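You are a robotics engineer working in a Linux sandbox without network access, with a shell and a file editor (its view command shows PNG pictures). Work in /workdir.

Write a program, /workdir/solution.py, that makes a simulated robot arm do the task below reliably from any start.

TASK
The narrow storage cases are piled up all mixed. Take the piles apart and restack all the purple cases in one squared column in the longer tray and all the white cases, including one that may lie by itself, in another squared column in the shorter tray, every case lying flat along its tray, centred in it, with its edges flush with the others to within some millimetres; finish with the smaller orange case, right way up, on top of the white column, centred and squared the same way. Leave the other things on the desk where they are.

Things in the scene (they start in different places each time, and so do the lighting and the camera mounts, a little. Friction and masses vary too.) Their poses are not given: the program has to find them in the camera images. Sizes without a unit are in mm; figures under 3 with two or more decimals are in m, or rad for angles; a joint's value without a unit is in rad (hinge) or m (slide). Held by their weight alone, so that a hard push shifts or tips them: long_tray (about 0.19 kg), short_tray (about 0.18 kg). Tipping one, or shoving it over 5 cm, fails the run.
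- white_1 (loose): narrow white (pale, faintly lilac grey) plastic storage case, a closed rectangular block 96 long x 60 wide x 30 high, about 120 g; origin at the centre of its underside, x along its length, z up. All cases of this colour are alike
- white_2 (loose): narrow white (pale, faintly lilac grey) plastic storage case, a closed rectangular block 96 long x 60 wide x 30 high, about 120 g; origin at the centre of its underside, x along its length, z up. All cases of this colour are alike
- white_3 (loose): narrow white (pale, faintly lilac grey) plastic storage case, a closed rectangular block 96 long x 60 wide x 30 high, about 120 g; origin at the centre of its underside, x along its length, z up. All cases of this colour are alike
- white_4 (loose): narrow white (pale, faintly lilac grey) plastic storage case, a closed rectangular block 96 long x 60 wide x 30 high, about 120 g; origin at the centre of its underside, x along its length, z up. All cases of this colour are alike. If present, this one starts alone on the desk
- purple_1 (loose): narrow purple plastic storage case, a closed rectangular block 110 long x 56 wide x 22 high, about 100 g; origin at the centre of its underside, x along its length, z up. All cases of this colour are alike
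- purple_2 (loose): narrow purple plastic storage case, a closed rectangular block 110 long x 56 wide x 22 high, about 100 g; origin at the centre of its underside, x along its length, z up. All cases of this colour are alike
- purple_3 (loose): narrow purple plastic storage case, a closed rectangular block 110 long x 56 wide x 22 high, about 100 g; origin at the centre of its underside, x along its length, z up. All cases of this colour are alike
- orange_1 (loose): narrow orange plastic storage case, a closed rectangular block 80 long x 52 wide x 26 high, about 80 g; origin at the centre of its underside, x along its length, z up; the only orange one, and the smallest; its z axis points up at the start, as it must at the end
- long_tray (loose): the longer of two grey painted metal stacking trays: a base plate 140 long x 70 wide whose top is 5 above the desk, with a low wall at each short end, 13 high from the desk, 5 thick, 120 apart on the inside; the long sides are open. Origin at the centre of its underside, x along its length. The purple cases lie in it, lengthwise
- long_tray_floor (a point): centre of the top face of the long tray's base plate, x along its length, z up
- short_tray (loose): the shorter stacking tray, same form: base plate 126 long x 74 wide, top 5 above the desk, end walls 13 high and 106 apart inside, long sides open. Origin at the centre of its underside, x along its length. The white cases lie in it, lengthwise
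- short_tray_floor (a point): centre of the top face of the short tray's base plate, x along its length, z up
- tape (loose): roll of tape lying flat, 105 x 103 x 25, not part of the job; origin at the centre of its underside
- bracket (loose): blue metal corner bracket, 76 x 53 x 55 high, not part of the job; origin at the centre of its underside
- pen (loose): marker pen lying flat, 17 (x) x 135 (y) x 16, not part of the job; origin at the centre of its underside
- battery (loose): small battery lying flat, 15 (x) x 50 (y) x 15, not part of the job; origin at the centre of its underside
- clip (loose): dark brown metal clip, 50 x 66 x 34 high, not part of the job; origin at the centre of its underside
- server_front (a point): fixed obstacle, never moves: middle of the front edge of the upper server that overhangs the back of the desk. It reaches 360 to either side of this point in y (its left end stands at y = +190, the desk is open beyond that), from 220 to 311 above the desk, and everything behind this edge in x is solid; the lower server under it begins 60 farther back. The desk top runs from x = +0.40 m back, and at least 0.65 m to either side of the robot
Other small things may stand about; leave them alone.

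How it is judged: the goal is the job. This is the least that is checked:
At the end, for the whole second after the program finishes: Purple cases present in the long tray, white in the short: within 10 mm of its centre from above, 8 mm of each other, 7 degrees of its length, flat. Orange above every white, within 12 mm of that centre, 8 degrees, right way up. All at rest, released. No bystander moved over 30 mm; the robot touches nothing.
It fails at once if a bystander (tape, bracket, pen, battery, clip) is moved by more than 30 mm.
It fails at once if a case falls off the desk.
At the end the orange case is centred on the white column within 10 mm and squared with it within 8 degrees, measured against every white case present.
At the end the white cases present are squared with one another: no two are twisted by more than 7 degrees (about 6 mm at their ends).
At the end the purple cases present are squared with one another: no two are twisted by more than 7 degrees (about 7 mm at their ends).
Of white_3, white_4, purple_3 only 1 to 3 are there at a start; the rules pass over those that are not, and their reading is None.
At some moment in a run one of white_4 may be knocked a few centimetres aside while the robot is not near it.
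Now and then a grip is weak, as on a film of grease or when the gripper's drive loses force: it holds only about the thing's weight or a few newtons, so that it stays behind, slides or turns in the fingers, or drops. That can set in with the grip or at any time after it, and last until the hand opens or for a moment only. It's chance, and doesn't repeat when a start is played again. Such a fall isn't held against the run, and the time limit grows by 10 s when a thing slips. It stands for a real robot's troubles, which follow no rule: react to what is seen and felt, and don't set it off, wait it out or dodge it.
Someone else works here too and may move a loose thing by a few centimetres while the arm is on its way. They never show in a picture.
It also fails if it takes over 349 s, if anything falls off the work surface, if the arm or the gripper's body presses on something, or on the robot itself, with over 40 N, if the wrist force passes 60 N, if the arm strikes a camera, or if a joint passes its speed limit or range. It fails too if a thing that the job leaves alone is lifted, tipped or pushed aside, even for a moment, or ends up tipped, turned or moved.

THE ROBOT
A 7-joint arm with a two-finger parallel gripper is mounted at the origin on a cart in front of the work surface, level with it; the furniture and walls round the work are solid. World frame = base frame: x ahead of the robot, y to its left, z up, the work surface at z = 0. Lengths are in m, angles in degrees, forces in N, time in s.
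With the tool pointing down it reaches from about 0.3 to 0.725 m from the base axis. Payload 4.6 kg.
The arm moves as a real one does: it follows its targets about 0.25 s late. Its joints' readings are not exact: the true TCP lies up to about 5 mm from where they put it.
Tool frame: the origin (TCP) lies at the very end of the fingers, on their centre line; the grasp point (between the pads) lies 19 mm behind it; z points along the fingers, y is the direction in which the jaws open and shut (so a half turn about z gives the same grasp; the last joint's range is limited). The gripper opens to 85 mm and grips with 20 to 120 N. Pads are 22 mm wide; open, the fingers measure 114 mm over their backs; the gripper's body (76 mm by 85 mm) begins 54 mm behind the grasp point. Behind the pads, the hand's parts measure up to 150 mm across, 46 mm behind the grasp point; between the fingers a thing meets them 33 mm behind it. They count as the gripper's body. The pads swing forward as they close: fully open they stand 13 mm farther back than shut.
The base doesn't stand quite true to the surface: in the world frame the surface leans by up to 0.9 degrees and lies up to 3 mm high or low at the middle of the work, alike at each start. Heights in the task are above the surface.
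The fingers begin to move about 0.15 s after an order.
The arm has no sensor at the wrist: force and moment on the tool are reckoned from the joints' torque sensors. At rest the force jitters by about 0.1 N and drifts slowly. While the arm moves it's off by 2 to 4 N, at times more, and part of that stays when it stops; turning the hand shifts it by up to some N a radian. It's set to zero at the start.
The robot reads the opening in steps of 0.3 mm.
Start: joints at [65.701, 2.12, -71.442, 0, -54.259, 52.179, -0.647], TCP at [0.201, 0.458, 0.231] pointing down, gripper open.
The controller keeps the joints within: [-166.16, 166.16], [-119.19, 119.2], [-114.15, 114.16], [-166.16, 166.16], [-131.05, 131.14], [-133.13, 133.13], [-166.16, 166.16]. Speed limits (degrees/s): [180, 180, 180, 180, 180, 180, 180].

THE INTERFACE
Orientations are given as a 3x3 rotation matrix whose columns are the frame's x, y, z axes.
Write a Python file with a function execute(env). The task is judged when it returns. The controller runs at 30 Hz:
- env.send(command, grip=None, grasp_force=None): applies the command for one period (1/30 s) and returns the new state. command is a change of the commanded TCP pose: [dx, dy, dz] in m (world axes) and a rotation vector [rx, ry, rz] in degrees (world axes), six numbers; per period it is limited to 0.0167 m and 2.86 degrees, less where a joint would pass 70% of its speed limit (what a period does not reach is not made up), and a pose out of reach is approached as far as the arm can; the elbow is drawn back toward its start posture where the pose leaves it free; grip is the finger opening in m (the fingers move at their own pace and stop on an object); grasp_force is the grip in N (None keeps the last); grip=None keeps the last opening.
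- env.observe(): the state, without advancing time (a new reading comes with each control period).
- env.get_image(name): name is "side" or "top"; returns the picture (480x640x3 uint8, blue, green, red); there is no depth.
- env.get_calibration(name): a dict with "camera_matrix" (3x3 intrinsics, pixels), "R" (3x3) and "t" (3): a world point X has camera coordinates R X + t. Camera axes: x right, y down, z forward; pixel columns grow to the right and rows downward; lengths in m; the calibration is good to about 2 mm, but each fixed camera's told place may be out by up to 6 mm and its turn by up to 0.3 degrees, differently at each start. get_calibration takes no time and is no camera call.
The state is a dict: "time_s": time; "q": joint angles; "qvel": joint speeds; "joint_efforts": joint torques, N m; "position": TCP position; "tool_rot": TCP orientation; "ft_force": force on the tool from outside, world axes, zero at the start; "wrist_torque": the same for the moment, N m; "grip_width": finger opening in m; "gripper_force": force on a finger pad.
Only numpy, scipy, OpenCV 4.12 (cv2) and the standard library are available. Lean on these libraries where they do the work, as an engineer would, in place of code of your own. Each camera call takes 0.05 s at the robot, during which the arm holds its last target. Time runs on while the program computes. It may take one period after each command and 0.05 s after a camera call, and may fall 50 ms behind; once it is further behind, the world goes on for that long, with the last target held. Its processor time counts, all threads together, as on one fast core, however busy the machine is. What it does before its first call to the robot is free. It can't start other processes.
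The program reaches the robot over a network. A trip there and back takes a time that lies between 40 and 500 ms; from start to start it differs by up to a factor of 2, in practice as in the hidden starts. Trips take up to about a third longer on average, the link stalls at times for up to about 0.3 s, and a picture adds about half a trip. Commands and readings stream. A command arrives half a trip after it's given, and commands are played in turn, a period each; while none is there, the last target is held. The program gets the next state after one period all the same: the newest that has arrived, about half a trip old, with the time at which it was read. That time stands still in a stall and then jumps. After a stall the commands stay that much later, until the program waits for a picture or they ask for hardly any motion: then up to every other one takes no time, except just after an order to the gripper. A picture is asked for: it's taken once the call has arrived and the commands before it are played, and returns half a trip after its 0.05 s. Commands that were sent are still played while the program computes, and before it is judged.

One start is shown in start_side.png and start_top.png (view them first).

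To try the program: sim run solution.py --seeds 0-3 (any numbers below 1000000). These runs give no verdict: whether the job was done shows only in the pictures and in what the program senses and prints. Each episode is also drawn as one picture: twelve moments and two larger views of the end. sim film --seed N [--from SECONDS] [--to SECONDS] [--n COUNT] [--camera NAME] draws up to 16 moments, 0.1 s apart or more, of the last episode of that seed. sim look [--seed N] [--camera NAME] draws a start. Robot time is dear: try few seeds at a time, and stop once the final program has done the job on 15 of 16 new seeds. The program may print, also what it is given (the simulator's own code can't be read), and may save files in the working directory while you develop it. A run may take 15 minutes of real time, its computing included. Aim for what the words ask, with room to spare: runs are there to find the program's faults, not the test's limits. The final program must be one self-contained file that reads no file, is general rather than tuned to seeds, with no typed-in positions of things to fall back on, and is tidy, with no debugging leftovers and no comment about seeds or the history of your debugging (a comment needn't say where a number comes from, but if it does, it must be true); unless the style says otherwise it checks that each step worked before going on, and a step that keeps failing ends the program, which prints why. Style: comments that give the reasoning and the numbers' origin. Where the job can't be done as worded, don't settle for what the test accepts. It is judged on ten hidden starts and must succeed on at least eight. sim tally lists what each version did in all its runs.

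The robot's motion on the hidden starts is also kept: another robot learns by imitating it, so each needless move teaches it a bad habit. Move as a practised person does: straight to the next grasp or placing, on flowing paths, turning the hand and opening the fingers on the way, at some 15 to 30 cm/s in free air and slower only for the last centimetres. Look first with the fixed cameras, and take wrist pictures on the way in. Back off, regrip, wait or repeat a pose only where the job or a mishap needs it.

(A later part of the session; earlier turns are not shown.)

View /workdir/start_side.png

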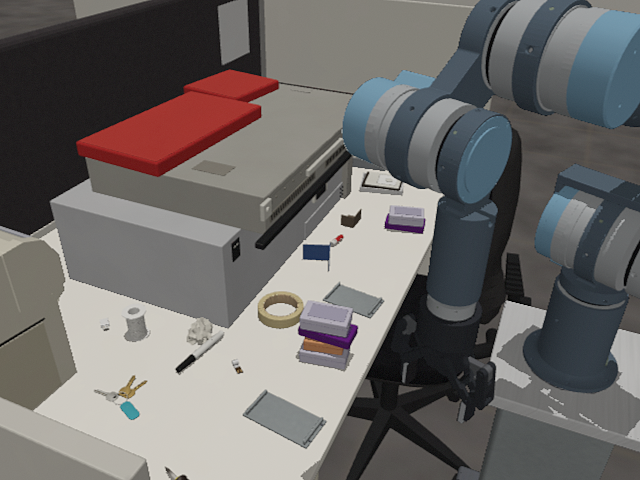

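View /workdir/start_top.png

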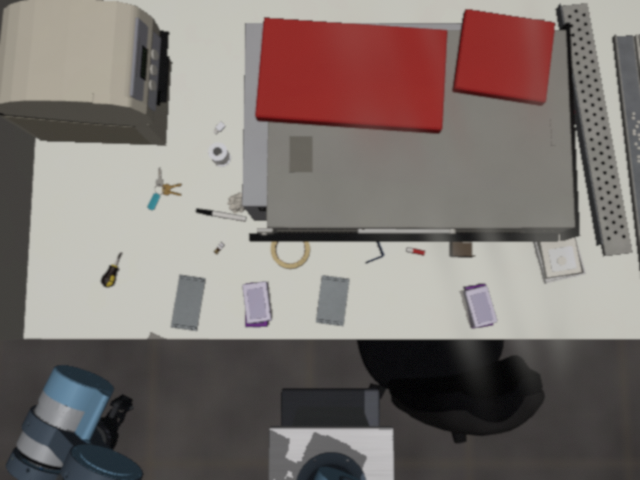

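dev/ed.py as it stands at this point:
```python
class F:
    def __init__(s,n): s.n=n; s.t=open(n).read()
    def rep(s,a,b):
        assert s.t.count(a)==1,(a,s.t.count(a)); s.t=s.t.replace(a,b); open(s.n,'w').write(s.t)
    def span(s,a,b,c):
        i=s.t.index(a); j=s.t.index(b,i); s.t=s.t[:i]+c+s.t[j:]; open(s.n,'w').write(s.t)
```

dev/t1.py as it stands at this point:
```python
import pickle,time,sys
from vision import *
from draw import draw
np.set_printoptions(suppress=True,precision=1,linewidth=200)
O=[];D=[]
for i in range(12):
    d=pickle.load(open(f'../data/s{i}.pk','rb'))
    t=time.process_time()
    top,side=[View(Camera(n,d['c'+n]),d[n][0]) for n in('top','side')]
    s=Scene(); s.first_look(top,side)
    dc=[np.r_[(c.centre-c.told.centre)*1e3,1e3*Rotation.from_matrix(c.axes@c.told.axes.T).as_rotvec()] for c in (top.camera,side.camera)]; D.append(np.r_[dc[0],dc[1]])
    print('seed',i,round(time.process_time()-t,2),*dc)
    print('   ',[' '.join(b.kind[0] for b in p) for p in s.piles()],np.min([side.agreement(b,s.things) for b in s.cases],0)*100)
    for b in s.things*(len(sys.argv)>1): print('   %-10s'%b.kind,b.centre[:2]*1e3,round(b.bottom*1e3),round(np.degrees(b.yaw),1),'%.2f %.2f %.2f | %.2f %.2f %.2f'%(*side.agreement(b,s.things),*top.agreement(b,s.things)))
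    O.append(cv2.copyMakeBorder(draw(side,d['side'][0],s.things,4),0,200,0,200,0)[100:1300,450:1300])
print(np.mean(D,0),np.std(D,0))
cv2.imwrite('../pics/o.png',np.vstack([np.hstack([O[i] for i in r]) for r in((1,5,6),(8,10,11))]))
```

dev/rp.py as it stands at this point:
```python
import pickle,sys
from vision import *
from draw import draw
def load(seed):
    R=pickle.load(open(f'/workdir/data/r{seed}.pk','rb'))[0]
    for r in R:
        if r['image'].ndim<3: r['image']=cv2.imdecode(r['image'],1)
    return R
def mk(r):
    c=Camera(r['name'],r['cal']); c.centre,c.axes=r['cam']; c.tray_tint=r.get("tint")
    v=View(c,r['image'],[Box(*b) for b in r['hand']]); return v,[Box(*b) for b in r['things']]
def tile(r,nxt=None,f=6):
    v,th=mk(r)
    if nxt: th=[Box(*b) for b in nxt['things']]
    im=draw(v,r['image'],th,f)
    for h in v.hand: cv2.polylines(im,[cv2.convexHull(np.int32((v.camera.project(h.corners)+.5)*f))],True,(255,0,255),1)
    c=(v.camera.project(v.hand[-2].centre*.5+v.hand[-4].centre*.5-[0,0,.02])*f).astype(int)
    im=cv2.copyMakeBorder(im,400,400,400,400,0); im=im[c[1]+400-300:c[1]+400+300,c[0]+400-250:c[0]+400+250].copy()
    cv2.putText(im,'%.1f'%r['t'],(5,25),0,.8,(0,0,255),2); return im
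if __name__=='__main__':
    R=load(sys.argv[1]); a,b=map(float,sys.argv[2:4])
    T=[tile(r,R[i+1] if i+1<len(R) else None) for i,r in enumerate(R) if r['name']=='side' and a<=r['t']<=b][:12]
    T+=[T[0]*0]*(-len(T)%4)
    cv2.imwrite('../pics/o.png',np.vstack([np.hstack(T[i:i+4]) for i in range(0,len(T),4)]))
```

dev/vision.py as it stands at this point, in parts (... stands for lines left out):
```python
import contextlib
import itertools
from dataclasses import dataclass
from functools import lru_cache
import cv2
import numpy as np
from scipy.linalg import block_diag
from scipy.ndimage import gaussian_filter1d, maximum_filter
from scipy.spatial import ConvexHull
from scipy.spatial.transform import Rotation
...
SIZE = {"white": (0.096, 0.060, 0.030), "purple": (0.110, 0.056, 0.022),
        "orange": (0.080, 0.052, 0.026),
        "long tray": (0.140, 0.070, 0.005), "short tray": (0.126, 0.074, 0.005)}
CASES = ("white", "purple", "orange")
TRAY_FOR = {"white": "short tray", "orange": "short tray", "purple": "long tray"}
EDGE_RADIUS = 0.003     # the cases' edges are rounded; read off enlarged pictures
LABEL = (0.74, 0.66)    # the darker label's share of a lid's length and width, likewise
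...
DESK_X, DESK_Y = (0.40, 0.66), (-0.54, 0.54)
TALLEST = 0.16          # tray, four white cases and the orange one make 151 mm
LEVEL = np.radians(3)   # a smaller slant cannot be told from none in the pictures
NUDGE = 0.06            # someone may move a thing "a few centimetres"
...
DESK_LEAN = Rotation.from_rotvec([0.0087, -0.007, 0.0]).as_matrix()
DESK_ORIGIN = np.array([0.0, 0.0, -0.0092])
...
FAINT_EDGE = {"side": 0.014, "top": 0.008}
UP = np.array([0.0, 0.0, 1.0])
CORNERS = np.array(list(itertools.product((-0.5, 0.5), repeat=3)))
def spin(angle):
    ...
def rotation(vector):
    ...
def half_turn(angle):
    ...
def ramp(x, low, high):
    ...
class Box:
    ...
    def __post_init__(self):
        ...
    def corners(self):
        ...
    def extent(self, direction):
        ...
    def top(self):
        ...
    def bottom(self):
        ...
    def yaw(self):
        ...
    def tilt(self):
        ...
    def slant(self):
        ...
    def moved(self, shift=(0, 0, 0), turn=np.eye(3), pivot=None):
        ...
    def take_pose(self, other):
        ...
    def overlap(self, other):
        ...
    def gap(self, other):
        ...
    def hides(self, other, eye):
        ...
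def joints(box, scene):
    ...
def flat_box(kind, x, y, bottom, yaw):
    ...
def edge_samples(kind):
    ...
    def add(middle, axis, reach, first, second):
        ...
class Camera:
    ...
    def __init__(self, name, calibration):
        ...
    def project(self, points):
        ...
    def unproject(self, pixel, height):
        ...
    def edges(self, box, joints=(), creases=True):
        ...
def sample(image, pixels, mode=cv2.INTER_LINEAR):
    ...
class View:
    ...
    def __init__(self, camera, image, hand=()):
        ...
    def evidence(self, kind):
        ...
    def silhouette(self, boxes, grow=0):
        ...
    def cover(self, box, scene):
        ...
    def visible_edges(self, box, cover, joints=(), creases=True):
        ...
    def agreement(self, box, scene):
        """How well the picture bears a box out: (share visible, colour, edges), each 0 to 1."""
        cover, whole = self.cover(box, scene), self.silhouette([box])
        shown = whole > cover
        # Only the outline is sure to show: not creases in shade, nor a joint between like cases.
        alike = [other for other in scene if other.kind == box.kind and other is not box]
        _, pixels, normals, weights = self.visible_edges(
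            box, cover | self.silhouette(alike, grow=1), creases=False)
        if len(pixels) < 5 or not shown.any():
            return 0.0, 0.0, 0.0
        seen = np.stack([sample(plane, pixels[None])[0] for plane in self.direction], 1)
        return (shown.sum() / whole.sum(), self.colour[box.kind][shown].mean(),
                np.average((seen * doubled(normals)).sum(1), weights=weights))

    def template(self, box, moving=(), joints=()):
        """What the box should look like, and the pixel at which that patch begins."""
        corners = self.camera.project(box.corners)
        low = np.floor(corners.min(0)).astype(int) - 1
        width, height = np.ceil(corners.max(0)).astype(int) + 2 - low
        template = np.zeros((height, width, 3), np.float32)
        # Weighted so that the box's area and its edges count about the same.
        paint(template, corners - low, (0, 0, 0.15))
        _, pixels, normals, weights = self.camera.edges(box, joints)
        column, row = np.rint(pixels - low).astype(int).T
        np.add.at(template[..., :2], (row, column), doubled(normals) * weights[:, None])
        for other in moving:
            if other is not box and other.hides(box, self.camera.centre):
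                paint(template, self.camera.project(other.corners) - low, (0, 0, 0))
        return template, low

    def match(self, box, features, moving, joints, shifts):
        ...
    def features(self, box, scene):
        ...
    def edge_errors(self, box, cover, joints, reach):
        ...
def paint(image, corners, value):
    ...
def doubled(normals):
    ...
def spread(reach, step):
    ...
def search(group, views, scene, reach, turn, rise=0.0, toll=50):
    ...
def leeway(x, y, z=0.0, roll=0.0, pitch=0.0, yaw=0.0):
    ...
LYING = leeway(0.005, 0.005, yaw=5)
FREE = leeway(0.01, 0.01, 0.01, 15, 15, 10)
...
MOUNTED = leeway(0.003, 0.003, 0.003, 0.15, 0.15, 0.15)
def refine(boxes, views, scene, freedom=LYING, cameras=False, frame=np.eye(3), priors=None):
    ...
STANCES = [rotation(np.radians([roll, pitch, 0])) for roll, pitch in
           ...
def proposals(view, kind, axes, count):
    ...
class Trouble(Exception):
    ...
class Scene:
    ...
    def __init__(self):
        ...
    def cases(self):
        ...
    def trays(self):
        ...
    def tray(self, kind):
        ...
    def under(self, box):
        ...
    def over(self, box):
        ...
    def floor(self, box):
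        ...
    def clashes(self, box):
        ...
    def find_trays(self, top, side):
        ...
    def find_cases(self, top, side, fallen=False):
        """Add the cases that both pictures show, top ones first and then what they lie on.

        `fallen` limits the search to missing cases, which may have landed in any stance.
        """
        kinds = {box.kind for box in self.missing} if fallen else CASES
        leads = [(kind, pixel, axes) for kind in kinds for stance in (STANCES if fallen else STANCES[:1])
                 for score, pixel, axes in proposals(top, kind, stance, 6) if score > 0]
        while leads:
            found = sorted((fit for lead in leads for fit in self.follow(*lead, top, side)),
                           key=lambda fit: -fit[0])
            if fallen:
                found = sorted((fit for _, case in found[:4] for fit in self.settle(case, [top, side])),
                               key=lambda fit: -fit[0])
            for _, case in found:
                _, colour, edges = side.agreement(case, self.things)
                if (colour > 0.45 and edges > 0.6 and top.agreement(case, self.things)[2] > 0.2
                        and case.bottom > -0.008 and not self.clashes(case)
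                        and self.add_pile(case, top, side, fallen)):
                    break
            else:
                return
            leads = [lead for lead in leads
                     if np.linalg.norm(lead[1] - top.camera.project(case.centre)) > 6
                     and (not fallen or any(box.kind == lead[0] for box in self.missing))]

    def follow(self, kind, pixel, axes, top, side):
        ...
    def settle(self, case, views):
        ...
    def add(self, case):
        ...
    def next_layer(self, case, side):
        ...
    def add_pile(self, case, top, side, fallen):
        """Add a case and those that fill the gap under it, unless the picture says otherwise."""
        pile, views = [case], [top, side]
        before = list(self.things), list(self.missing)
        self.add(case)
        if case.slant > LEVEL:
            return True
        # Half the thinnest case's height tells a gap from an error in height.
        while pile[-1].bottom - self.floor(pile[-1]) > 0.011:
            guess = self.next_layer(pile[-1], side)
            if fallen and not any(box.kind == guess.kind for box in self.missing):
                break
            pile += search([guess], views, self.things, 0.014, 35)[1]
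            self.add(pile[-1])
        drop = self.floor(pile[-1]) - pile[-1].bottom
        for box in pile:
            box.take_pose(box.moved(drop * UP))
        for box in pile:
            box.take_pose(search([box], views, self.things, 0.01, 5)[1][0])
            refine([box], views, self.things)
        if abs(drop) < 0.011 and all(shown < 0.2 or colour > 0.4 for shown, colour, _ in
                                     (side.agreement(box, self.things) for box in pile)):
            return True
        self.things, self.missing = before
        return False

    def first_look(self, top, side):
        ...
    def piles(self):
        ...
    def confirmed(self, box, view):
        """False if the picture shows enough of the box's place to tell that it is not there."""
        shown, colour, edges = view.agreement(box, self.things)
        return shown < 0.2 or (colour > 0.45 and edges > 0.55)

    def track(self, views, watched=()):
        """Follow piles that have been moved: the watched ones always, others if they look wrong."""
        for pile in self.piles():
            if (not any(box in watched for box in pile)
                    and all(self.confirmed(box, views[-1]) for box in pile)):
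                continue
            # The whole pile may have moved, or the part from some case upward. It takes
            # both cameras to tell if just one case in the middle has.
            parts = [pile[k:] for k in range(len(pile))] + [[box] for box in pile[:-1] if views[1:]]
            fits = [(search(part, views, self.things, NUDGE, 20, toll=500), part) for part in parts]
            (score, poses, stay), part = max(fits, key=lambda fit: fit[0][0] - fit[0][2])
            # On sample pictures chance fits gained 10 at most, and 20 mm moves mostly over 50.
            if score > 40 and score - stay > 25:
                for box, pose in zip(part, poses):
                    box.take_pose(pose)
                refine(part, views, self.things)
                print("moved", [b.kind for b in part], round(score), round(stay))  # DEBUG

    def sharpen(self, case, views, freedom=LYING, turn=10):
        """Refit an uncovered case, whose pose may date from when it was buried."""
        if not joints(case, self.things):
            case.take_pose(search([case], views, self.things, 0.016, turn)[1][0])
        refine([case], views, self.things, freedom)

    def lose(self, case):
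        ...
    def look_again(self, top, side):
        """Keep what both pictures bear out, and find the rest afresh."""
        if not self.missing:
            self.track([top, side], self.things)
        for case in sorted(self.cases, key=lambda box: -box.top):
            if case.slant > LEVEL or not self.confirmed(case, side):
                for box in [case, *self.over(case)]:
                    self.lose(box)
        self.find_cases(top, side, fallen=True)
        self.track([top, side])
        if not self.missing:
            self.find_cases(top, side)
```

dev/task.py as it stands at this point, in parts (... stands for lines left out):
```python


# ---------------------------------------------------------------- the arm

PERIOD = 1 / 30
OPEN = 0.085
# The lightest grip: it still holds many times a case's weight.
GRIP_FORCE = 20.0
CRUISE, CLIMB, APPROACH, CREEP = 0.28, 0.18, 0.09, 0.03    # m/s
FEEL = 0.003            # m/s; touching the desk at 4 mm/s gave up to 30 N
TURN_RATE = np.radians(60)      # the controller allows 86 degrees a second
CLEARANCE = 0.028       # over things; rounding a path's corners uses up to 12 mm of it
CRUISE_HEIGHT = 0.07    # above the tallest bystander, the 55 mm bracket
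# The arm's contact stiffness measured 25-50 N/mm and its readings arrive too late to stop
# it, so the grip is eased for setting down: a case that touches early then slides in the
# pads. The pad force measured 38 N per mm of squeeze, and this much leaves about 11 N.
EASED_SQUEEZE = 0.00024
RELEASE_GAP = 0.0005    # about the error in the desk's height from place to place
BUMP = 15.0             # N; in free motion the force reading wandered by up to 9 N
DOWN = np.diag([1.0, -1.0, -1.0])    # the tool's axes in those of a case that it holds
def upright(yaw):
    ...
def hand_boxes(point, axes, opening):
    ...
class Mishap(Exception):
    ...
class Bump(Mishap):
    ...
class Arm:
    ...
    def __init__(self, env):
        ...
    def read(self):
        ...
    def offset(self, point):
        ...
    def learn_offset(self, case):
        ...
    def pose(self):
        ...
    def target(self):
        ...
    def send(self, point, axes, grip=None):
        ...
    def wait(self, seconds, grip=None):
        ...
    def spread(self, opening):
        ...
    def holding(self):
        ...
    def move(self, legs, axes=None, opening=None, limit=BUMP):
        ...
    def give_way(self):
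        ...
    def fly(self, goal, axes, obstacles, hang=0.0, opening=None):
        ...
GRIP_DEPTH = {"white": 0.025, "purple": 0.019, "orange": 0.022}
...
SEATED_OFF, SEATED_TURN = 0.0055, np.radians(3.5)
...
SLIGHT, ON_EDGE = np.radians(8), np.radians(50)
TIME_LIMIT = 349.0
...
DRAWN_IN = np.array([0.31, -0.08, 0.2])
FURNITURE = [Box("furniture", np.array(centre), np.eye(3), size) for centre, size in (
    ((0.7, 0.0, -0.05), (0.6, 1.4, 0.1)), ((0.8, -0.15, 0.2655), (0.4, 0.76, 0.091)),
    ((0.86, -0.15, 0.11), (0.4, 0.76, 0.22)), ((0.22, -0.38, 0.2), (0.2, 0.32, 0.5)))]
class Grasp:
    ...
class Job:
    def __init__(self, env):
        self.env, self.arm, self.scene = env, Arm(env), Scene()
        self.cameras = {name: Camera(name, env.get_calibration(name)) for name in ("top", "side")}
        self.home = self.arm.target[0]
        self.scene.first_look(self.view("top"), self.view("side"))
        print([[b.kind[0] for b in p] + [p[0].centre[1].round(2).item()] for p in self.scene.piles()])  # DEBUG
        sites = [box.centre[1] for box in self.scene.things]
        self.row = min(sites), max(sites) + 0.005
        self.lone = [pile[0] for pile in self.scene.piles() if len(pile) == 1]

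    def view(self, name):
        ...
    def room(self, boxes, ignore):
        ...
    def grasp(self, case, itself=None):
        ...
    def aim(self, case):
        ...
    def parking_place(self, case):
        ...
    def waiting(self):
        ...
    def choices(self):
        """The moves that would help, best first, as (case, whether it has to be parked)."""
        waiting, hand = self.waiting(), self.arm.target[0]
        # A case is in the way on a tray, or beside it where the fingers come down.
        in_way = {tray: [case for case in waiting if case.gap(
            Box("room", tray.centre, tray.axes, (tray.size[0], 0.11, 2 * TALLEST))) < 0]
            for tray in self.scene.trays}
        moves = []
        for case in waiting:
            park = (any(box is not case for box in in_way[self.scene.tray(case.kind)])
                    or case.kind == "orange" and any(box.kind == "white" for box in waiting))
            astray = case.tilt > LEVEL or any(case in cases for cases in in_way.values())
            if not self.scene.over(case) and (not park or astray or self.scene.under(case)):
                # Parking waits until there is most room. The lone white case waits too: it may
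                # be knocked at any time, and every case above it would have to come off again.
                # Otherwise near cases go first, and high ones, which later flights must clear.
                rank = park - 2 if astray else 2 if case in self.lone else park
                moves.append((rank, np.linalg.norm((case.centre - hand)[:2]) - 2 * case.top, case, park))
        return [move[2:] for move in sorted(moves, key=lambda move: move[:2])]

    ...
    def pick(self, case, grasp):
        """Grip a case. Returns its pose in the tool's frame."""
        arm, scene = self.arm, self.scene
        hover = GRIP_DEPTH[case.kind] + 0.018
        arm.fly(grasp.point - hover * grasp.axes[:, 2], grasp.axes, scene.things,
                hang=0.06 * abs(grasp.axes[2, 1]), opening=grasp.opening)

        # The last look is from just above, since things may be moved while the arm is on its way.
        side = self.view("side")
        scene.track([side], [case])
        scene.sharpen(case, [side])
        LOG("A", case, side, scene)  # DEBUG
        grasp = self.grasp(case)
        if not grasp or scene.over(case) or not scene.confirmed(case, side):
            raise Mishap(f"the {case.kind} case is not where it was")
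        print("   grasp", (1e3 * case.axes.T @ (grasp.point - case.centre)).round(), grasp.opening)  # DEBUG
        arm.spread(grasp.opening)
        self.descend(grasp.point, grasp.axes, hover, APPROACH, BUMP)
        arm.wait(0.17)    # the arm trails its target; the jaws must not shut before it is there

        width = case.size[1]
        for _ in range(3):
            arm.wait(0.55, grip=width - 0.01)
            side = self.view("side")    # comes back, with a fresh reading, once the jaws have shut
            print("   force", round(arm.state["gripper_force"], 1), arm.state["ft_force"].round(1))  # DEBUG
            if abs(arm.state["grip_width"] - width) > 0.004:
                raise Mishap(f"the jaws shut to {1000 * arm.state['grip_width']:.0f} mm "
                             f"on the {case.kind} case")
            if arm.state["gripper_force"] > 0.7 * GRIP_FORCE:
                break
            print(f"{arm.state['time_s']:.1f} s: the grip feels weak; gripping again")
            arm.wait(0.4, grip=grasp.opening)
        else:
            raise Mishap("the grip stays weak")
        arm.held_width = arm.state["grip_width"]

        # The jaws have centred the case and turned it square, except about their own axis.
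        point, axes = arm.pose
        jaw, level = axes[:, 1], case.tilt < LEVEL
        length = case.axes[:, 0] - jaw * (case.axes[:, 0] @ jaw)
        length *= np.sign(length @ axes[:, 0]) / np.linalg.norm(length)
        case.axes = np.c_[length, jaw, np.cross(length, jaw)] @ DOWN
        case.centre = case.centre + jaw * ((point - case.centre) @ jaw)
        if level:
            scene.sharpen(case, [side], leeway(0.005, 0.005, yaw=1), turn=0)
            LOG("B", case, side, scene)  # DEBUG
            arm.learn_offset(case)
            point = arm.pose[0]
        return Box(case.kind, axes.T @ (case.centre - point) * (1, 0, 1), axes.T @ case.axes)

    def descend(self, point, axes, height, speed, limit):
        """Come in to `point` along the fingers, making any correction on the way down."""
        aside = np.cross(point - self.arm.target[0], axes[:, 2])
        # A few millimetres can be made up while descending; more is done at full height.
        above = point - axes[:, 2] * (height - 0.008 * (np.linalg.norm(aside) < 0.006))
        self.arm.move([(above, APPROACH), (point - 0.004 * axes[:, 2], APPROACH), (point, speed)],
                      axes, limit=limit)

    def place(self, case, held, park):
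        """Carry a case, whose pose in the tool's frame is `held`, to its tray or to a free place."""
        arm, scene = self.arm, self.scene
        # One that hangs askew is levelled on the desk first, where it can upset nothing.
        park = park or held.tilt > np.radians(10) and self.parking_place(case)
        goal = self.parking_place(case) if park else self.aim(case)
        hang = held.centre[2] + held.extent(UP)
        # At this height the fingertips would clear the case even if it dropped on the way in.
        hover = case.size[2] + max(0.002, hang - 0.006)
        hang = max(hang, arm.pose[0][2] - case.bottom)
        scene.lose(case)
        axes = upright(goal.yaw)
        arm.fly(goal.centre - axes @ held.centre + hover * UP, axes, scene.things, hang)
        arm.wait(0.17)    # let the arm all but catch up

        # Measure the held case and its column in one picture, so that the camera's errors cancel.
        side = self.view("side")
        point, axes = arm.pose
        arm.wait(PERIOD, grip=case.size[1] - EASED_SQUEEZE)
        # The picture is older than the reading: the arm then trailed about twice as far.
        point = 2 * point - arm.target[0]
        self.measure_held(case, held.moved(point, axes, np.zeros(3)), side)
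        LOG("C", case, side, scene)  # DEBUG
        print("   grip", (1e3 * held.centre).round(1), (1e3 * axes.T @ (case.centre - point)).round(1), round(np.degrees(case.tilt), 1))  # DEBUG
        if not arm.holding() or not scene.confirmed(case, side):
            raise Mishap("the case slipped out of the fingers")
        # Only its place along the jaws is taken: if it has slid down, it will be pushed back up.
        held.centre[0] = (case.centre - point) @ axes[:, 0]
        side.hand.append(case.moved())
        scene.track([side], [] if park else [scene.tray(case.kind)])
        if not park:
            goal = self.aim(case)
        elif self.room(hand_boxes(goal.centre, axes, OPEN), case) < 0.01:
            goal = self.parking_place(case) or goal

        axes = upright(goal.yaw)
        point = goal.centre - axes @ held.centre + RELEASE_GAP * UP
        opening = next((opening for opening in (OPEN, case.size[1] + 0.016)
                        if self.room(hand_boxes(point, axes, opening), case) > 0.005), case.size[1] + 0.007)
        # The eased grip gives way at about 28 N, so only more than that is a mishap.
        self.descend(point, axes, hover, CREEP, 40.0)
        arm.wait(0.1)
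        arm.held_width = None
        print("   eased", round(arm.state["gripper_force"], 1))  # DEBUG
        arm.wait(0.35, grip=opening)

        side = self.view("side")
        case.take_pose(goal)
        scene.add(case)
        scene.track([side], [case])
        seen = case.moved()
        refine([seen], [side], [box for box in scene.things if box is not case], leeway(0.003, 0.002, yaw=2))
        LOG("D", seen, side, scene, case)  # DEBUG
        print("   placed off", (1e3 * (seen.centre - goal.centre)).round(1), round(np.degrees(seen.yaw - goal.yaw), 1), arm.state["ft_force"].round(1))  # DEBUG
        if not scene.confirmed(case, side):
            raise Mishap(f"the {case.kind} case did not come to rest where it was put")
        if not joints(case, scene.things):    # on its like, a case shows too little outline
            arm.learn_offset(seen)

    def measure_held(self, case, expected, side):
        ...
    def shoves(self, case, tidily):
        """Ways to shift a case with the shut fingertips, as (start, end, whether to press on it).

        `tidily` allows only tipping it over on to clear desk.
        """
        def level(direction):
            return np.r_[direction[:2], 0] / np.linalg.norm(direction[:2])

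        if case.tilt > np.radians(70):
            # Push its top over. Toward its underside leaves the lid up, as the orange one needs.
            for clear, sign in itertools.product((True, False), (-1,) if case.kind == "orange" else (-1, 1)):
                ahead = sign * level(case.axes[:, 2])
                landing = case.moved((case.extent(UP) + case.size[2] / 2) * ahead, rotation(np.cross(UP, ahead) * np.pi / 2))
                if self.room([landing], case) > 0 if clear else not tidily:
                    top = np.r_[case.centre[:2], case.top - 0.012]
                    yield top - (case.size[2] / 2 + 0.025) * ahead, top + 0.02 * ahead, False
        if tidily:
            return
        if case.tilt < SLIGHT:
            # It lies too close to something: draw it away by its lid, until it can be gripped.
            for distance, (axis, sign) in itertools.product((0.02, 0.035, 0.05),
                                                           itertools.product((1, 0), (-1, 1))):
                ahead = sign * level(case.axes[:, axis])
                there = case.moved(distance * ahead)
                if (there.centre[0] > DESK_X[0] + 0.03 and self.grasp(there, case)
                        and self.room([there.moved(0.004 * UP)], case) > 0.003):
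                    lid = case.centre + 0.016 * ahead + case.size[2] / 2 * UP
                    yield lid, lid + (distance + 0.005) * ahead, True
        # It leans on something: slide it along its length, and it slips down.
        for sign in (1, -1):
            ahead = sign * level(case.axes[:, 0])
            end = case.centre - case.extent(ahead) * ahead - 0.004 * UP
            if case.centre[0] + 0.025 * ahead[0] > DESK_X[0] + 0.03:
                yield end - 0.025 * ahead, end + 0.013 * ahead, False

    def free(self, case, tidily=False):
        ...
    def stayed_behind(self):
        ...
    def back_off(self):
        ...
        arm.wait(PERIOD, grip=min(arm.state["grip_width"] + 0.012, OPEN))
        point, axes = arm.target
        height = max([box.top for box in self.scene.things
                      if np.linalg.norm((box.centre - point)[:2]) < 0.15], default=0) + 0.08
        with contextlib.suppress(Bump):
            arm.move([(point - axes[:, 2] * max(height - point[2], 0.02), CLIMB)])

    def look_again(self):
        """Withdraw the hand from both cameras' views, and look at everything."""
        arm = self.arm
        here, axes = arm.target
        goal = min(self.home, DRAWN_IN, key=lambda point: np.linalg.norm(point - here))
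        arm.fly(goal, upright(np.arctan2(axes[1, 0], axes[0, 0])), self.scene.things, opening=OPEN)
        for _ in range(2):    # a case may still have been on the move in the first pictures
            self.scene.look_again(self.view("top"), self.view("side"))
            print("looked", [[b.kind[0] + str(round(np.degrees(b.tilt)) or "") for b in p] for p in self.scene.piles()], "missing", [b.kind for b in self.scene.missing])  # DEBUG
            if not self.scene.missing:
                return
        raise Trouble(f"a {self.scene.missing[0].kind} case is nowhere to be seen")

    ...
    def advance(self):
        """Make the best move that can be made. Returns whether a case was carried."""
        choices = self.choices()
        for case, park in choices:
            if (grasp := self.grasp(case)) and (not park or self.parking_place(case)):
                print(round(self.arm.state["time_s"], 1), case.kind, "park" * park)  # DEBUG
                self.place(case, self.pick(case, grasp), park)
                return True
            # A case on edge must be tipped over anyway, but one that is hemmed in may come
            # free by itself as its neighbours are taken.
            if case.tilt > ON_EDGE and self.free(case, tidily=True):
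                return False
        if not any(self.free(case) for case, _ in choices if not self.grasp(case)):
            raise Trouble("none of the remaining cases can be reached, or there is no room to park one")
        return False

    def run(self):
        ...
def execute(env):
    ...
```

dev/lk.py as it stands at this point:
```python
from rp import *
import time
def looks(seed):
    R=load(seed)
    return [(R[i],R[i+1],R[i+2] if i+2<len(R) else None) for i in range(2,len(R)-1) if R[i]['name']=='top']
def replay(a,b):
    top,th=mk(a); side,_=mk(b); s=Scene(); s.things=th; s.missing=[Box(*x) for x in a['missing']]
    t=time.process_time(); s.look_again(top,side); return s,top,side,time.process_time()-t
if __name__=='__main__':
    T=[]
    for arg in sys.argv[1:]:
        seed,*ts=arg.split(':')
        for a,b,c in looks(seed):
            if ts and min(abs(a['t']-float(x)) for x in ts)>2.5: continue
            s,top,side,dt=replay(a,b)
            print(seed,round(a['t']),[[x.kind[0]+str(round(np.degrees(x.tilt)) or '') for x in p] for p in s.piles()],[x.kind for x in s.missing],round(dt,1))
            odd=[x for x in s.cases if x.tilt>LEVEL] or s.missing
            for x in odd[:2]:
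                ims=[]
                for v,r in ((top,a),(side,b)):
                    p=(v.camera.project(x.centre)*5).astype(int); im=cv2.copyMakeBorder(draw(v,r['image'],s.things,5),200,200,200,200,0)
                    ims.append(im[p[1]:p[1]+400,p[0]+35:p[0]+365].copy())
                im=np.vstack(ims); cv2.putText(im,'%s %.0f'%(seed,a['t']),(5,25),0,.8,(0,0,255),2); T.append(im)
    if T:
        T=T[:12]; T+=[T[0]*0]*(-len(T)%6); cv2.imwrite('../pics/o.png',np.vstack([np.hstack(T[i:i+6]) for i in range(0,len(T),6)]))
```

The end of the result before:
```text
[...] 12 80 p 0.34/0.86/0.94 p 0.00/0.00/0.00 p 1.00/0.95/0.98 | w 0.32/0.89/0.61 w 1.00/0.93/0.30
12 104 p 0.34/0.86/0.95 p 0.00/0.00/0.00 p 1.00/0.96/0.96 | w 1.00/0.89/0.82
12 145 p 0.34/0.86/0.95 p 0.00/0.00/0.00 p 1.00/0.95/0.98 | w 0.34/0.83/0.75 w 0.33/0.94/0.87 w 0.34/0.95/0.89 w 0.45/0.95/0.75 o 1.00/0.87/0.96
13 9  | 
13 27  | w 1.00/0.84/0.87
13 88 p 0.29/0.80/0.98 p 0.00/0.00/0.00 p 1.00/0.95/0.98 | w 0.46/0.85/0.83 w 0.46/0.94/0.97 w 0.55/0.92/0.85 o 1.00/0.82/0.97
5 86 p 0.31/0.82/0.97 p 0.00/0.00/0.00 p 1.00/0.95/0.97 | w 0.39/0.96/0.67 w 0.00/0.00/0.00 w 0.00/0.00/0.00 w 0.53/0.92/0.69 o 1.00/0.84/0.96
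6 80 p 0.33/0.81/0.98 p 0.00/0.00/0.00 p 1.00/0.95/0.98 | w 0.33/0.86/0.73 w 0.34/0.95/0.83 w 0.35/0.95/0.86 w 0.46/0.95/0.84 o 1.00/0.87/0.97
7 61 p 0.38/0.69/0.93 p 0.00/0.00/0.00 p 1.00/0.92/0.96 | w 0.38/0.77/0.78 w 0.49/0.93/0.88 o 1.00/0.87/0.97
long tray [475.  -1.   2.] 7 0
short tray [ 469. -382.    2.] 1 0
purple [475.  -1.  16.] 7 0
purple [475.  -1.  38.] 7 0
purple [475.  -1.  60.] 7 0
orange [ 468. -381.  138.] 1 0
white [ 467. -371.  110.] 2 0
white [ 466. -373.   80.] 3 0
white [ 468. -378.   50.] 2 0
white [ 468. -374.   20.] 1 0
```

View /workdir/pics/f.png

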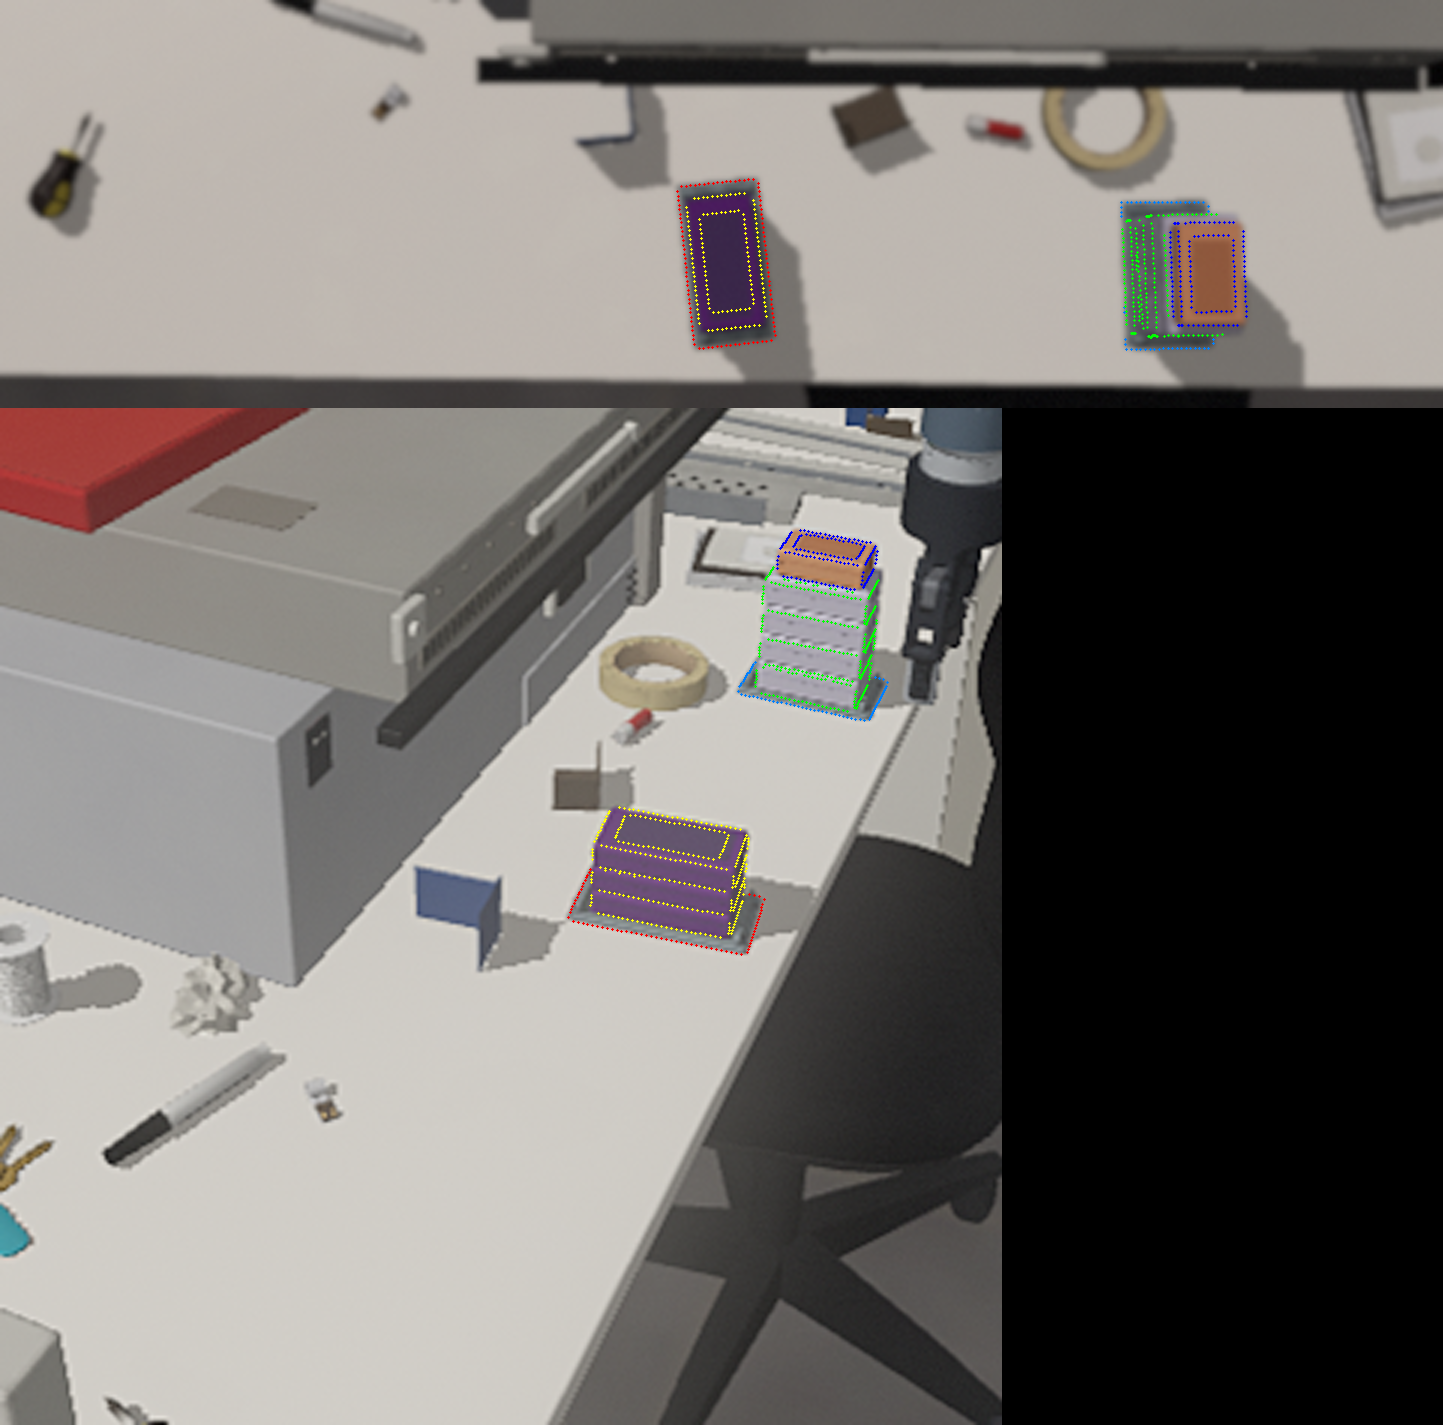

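```bash
cd /workdir/dev; python3 - <<'E'
from ed import F
v=F('vision.py'); t=F('task.py')
v.span("        shown = whole > cover\n","    def template(",'''        # Where like cases overlap, neither colour nor outline tells which of them is there.
        shared = cover | self.silhouette([other for other in scene if other.kind == box.kind
                                          and other is not box], grow=1)
        shown, own = whole > cover, whole > shared
        if not shown.any():
            return 0.0, 0.0, 0.0
        colour = self.colour[box.kind][own if own.sum() > 0.15 * whole.sum() else shown].mean()
        # Only the outline is sure to show: creases vanish in the hand's shadow.
        _, pixels, normals, weights = self.visible_edges(box, shared, creases=False)
        edges = 1.0
        if len(pixels) > 8:
            seen = np.stack([sample(plane, pixels[None])[0] for plane in self.direction], 1)
            edges = np.average((seen * doubled(normals)).sum(1), weights=weights)
        return shown.sum() / whole.sum(), colour, edges

''')
v.rep("return shown < 0.2 or (colour > 0.45 and edges > 0.55)","return shown < 0.25 or colour > 0.4 and (edges > 0.5 or bool(self.over(box)))")
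v.span("            (score, poses, stay), part = max(","    def sharpen(",'''            (score, poses, stay), part = max(fits, key=lambda fit: fit[0][0] - fit[0][2])
            # A case cannot have moved farther than its support reaches: then it has fallen.
            supported = all(np.all(abs((poses[0].centre - box.centre) @ box.axes)[:2]
                                   < np.array(box.size[:2]) / 2) for box in self.under(part[0])[-1:])
            # On sample pictures chance fits gained 10 at most, and 20 mm moves mostly over 50.
            if supported and score > 40 and score - stay > 25:
                for box, pose in zip(part, poses):
                    box.take_pose(pose)
                refine(part, views, self.things)
                print("moved", [b.kind for b in part], round(score), round(stay))  # DEBUG

''')
v.rep("""            pile += search([guess], views, self.things, 0.014, 35)[1]
""","""            # Under its like a case hardly shows, so it takes strong evidence to set it off centre.
            pile += search([guess], views, self.things, 0.014, 35,
                           toll=4000 if guess.kind == pile[-1].kind else 300)[1]
""")
v.rep("""            box.take_pose(search([box], views, self.things, 0.01, 5)[1][0])
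            refine([box], views, self.things)
""","""            if box is case or not joints(box, self.things):
                box.take_pose(search([box], views, self.things, 0.01, 5)[1][0])
                refine([box], views, self.things)
""")
v.rep("""        while leads:
""","""        # One that is now partly covered makes no proposal, but may still be where it was.
        leads += [(box.kind, top.camera.project(box.centre), box.axes) for box in self.missing]
        while leads:
""")
v.span("    def look_again(","        self.find_cases(top, side, fallen=True)",'''    def look_again(self, top, side, afresh):
        """Keep what both pictures bear out, or no case at all if `afresh`, and find the rest."""
        if not self.missing:
            self.track([top, side], self.things)
        for case in [case for case in self.cases
                     if afresh or case.slant > LEVEL or not self.confirmed(case, side)]:
            if case in self.things:
                for box in [case, *self.over(case)]:
                    self.lose(box)
''')
t.rep('''        for _ in range(2):    # a case may still have been on the move in the first pictures
            self.scene.look_again(self.view("top"), self.view("side"))''','''        for afresh in (False, True, True):
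            self.scene.look_again(self.view("top"), self.view("side"), afresh)''')
t.span("    def place(self","        hang = held.centre",'''    def place(self, case, held, spot):
        """Carry a case, whose pose in the tool's frame is `held`, to a spot or else to its tray."""
        arm, scene = self.arm, self.scene
        # One that hangs askew is levelled on the desk first, where it can upset nothing.
        if not spot and held.tilt > SLIGHT:
            spot = self.parking_place(case)
        goal, origin = spot or self.aim(case), flat_box(case.kind, *case.centre[:2], scene.floor(case), case.yaw)
''')
t.span("        scene.track([side], [] if park","        axes = upright(goal.yaw)\n        point",'''        scene.track([side], [] if spot else [scene.tray(case.kind)])
        if not spot:
            column = scene.over(scene.tray(case.kind))
            if any(box in self.waiting() or not scene.confirmed(box, side) for box in column):
                arm.wait(PERIOD, grip=case.size[1] - FIRM_SQUEEZE)
                spot = self.parking_place(case) or origin
                scene.add(case)
                self.place(case, held, spot)
                raise Mishap(f"the {TRAY_FOR[case.kind]}'s column has been upset")
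            goal = self.aim(case)
        elif self.room(hand_boxes(goal.centre, axes, OPEN), case) < 0.005:
            goal = self.parking_place(case) or goal

''')
t.rep("arm.wait(0.55, grip=width - 0.01)","arm.wait(0.55, grip=width - FIRM_SQUEEZE)")
t.rep("GRIP_FORCE = 20.0\n","GRIP_FORCE = 20.0\nFIRM_SQUEEZE = 0.01     # the jaws are sent this far into a case: if it slips out, they show it\n")
t.rep("""            if (grasp := self.grasp(case)) and (not park or self.parking_place(case)):""","""            spot = self.parking_place(case) if park else None
            if (grasp := self.grasp(case)) and (spot or not park):""")
t.rep("self.place(case, self.pick(case, grasp), park)","self.place(case, self.pick(case, grasp), spot)")
t.span("            # It lies too close to something","        # It leans on something",'''            # It lies too close to something: draw it away by its lid, if possible until it can
            # be gripped, but not toward the desk's edge or the bystanders behind the row.
            for enough, distance, axis, sign in itertools.product(
                    (True, False), (0.02, 0.035, 0.05), (1, 0), (-1, 1)):
                ahead = sign * level(case.axes[:, axis])
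                there = case.moved(distance * ahead)
                if (DESK_X[0] + 0.03 < there.centre[0]
                        and there.corners[:, 0].max() < max(self.rear, case.corners[:, 0].max() + 0.005)
                        and self.room([there.moved(0.004 * UP)], case) > 0.003
                        and (not enough or self.grasp(there, case))):
                    lid = case.centre + 0.016 * ahead + case.size[2] / 2 * UP
                    yield lid, lid + (distance + 0.005) * ahead, True
''')
t.rep("        self.lone = [","        self.rear = max(box.corners[:, 0].max() for box in self.scene.things)\n        self.lone = [")
t.rep("""                rank = park - 2 if astray else 2 if case in self.lone else park""","""                lone = case.kind == "white" and any(case.overlap(box) > 0 for box in self.lone)
                rank = park - 2 if astray else 2 if lone else park""")
t.rep("self.lone = [pile[0] for pile in self.scene.piles() if len(pile) == 1]","self.lone = [case for case in self.scene.cases if [case] in self.scene.piles()]")
E
sed -i 's/s.look_again(top,side)/s.look_again(top,side,False); s.missing and s.look_again(top,side,True)/; s/s.missing=\[Box(\*x) for x in a\[.missing.\]\]/s.missing=[Box(*x) for x in a.get("missing",[])]/' lk.py
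OMP_NUM_THREADS=1 python3 t1.py | grep -v seed | cut -d']' -f1 | diff - <(cut -d']' -f1 t1.out) | head -5; python3 lk.py 10 11 12 13 8
cat > t6.py <<'E'
from rp import *
for seed in sys.argv[1:]:
    R=load(seed); out=[];n=0
    for i,r in enumerate(R[2:-1],2):
        if r['name']!='side': continue
        v,th=mk(r); nx=[Box(*b) for b in R[i+1]['things']]
        s=Scene(); s.things=th; tcp=v.hand[-2].centre*.5+v.hand[-4].centre*.5
        if len(th)<len(R[2]['things']):
            if r['state']['grip_width']>.07: s.things=nx
            else: k=min(CASES,key=lambda k:abs(SIZE[k][1]-r['state']['grip_width'])); v.hand.append(Box(k,tcp+[0,0,-.04],v.hand[0].axes))
        for tr in s.trays:
            if abs(tr.centre[1]-tcp[1])<.06:
                for b in s.over(tr):
                    n+=1; a=v.agreement(b,s.things)
                    if a[0]>.2 and (a[1]<.6 or a[2]<.62 and not s.over(b)): out.append('%.0f %s%d %.2f/%.2f/%.2f'%(r['t'],b.kind[0],b.bottom*1e3,*a))
    print(seed,n,out)
E
python3 t6.py 1 3 4 5 6 7 8 9 10 11 12 13
```

```text
13c13
< [ 0.3 -0.4  0.7 -0.5 -0.3  0.4 -0.6  1.   1.2 -0.   0.4 -0.7
---
> [ 0.3 -0.4  0.7 -0.5 -0.3  0.5 -0.6  1.   1.2 -0.   0.4 -0.7
10 20 [['l'], ['s', 'w'], ['w'], ['w', 'o'], ['p', 'w', 'p'], ['p']] [] 1.5
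10 41 [['l', 'p'], ['s', 'w'], ['w', 'o'], ['p', 'w', 'p'], ['w']] [] 1.6
moved ['white'] 239 39
10 74 [['l', 'p', 'p'], ['s', 'w'], ['w', 'o'], ['p'], ['w', 'w']] [] 0.9
10 78 [['l', 'p', 'p'], ['s', 'w', 'w'], ['p'], ['w', 'o'], ['w90']] [] 7.8
11 10 [['l', 'w4'], ['s'], ['w'], ['w', 'o', 'p'], ['p', 'w', 'p']] [] 1.8
11 19 [['l'], ['s'], ['w'], ['w', 'o', 'p'], ['p', 'w', 'p'], ['w']] [] 3.7
11 30 [['l'], ['s'], ['w', 'o', 'p'], ['w', 'p'], ['p', 'w'], ['w']] [] 3.1
11 120 [['l', 'p', 'p', 'p'], ['s', 'w', 'w', 'w', 'w', 'o']] [] 1.6
11 168 [['l', 'p', 'p', 'p'], ['s', 'w', 'w', 'w', 'w', 'o']] [] 1.6
11 238 [['l', 'p', 'p', 'p'], ['s', 'w', 'w', 'w', 'w', 'o']] [] 1.6
12 48 [['l', 'p', 'p'], ['s', 'w', 'w'], ['w'], ['w', 'o'], ['p']] [] 1.4
12 67 [['l', 'p', 'p', 'p'], ['s', 'w', 'w'], ['w'], ['w'], ['o']] [] 1.2
12 80 [['l', 'p', 'p', 'p'], ['s', 'w', 'w'], ['w'], ['o'], ['w']] [] 9.3
12 104 [['l', 'p', 'p', 'p'], ['s', 'w'], ['w'], ['o'], ['w'], ['w']] [] 1.8
12 145 [['l', 'p', 'p', 'p'], ['s', 'w', 'w', 'w', 'w', 'o']] [] 1.8
moved ['short tray'] 501 26
13 9 [['l', 'w'], ['s'], ['w', 'o', 'p'], ['p', 'w', 'p']] [] 1.7
13 27 [['l'], ['s', 'w'], ['w', 'o', 'p'], ['p', 'w'], ['p']] [] 1.6
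13 88 [['l', 'p', 'p', 'p'], ['s', 'w', 'w', 'w', 'o']] [] 1.4
8 9 [['l'], ['s'], ['p', 'w'], ['w'], ['w', 'o', 'p', 'w'], ['p90']] [] 1.6
8 29 [['l', 'p'], ['s', 'w'], ['p', 'w'], ['w', 'o'], ['p90'], ['w']] [] 3.8
moved ['purple'] 354 320
8 46 [['l', 'p'], ['s', 'w'], ['p', 'w'], ['w', 'o'], ['w'], ['p90']] [] 2.3
moved ['purple'] 399 364
8 66 [['l', 'p'], ['s', 'w', 'w'], ['p'], ['w', 'o'], ['w'], ['p90']] [] 2.4
8 120 [['l', 'p', 'p'], ['s', 'w', 'w', 'w', 'w', 'o'], ['p90']] [] 1.6
8 128 [['l', 'p', 'p'], ['s', 'w', 'w', 'w', 'w', 'o'], ['p90']] [] 1.6
moved ['purple'] 294 259
8 137 [['l', 'p', 'p'], ['s', 'w', 'w', 'w', 'w', 'o'], ['p90']] [] 2.8
moved ['purple'] 314 273
8 147 [['l', 'p', 'p'], ['s', 'w', 'w', 'w', 'w', 'o'], ['p90']] [] 2.7
8 156 [['l', 'p', 'p'], ['s', 'w', 'w', 'w', 'w', 'o'], ['p90']] [] 2.7
8 167 [['l', 'p', 'p'], ['s', 'w', 'w', 'w', 'w', 'o'], ['p']] [] 1.6
8 180 [['l', 'p', 'p', 'p'], ['s', 'w', 'w', 'w', 'w', 'o']] [] 1.5
1 56 ['87 w94 0.89/0.91/0.35']
3 18 []
4 3 []
5 34 []
6 34 []
7 18 ['17 p27 0.65/0.40/0.97', '34 p49 0.66/0.32/0.97']
8 36 ['79 p27 0.69/0.60/0.92', '101 w64 0.67/0.95/0.61']
9 20 []
10 14 []
11 133 ['163 w94 0.72/0.95/0.60', '203 w35 0.93/0.72/0.52']
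12 43 ['77 w34 0.62/0.94/0.23']
13 29 []
```

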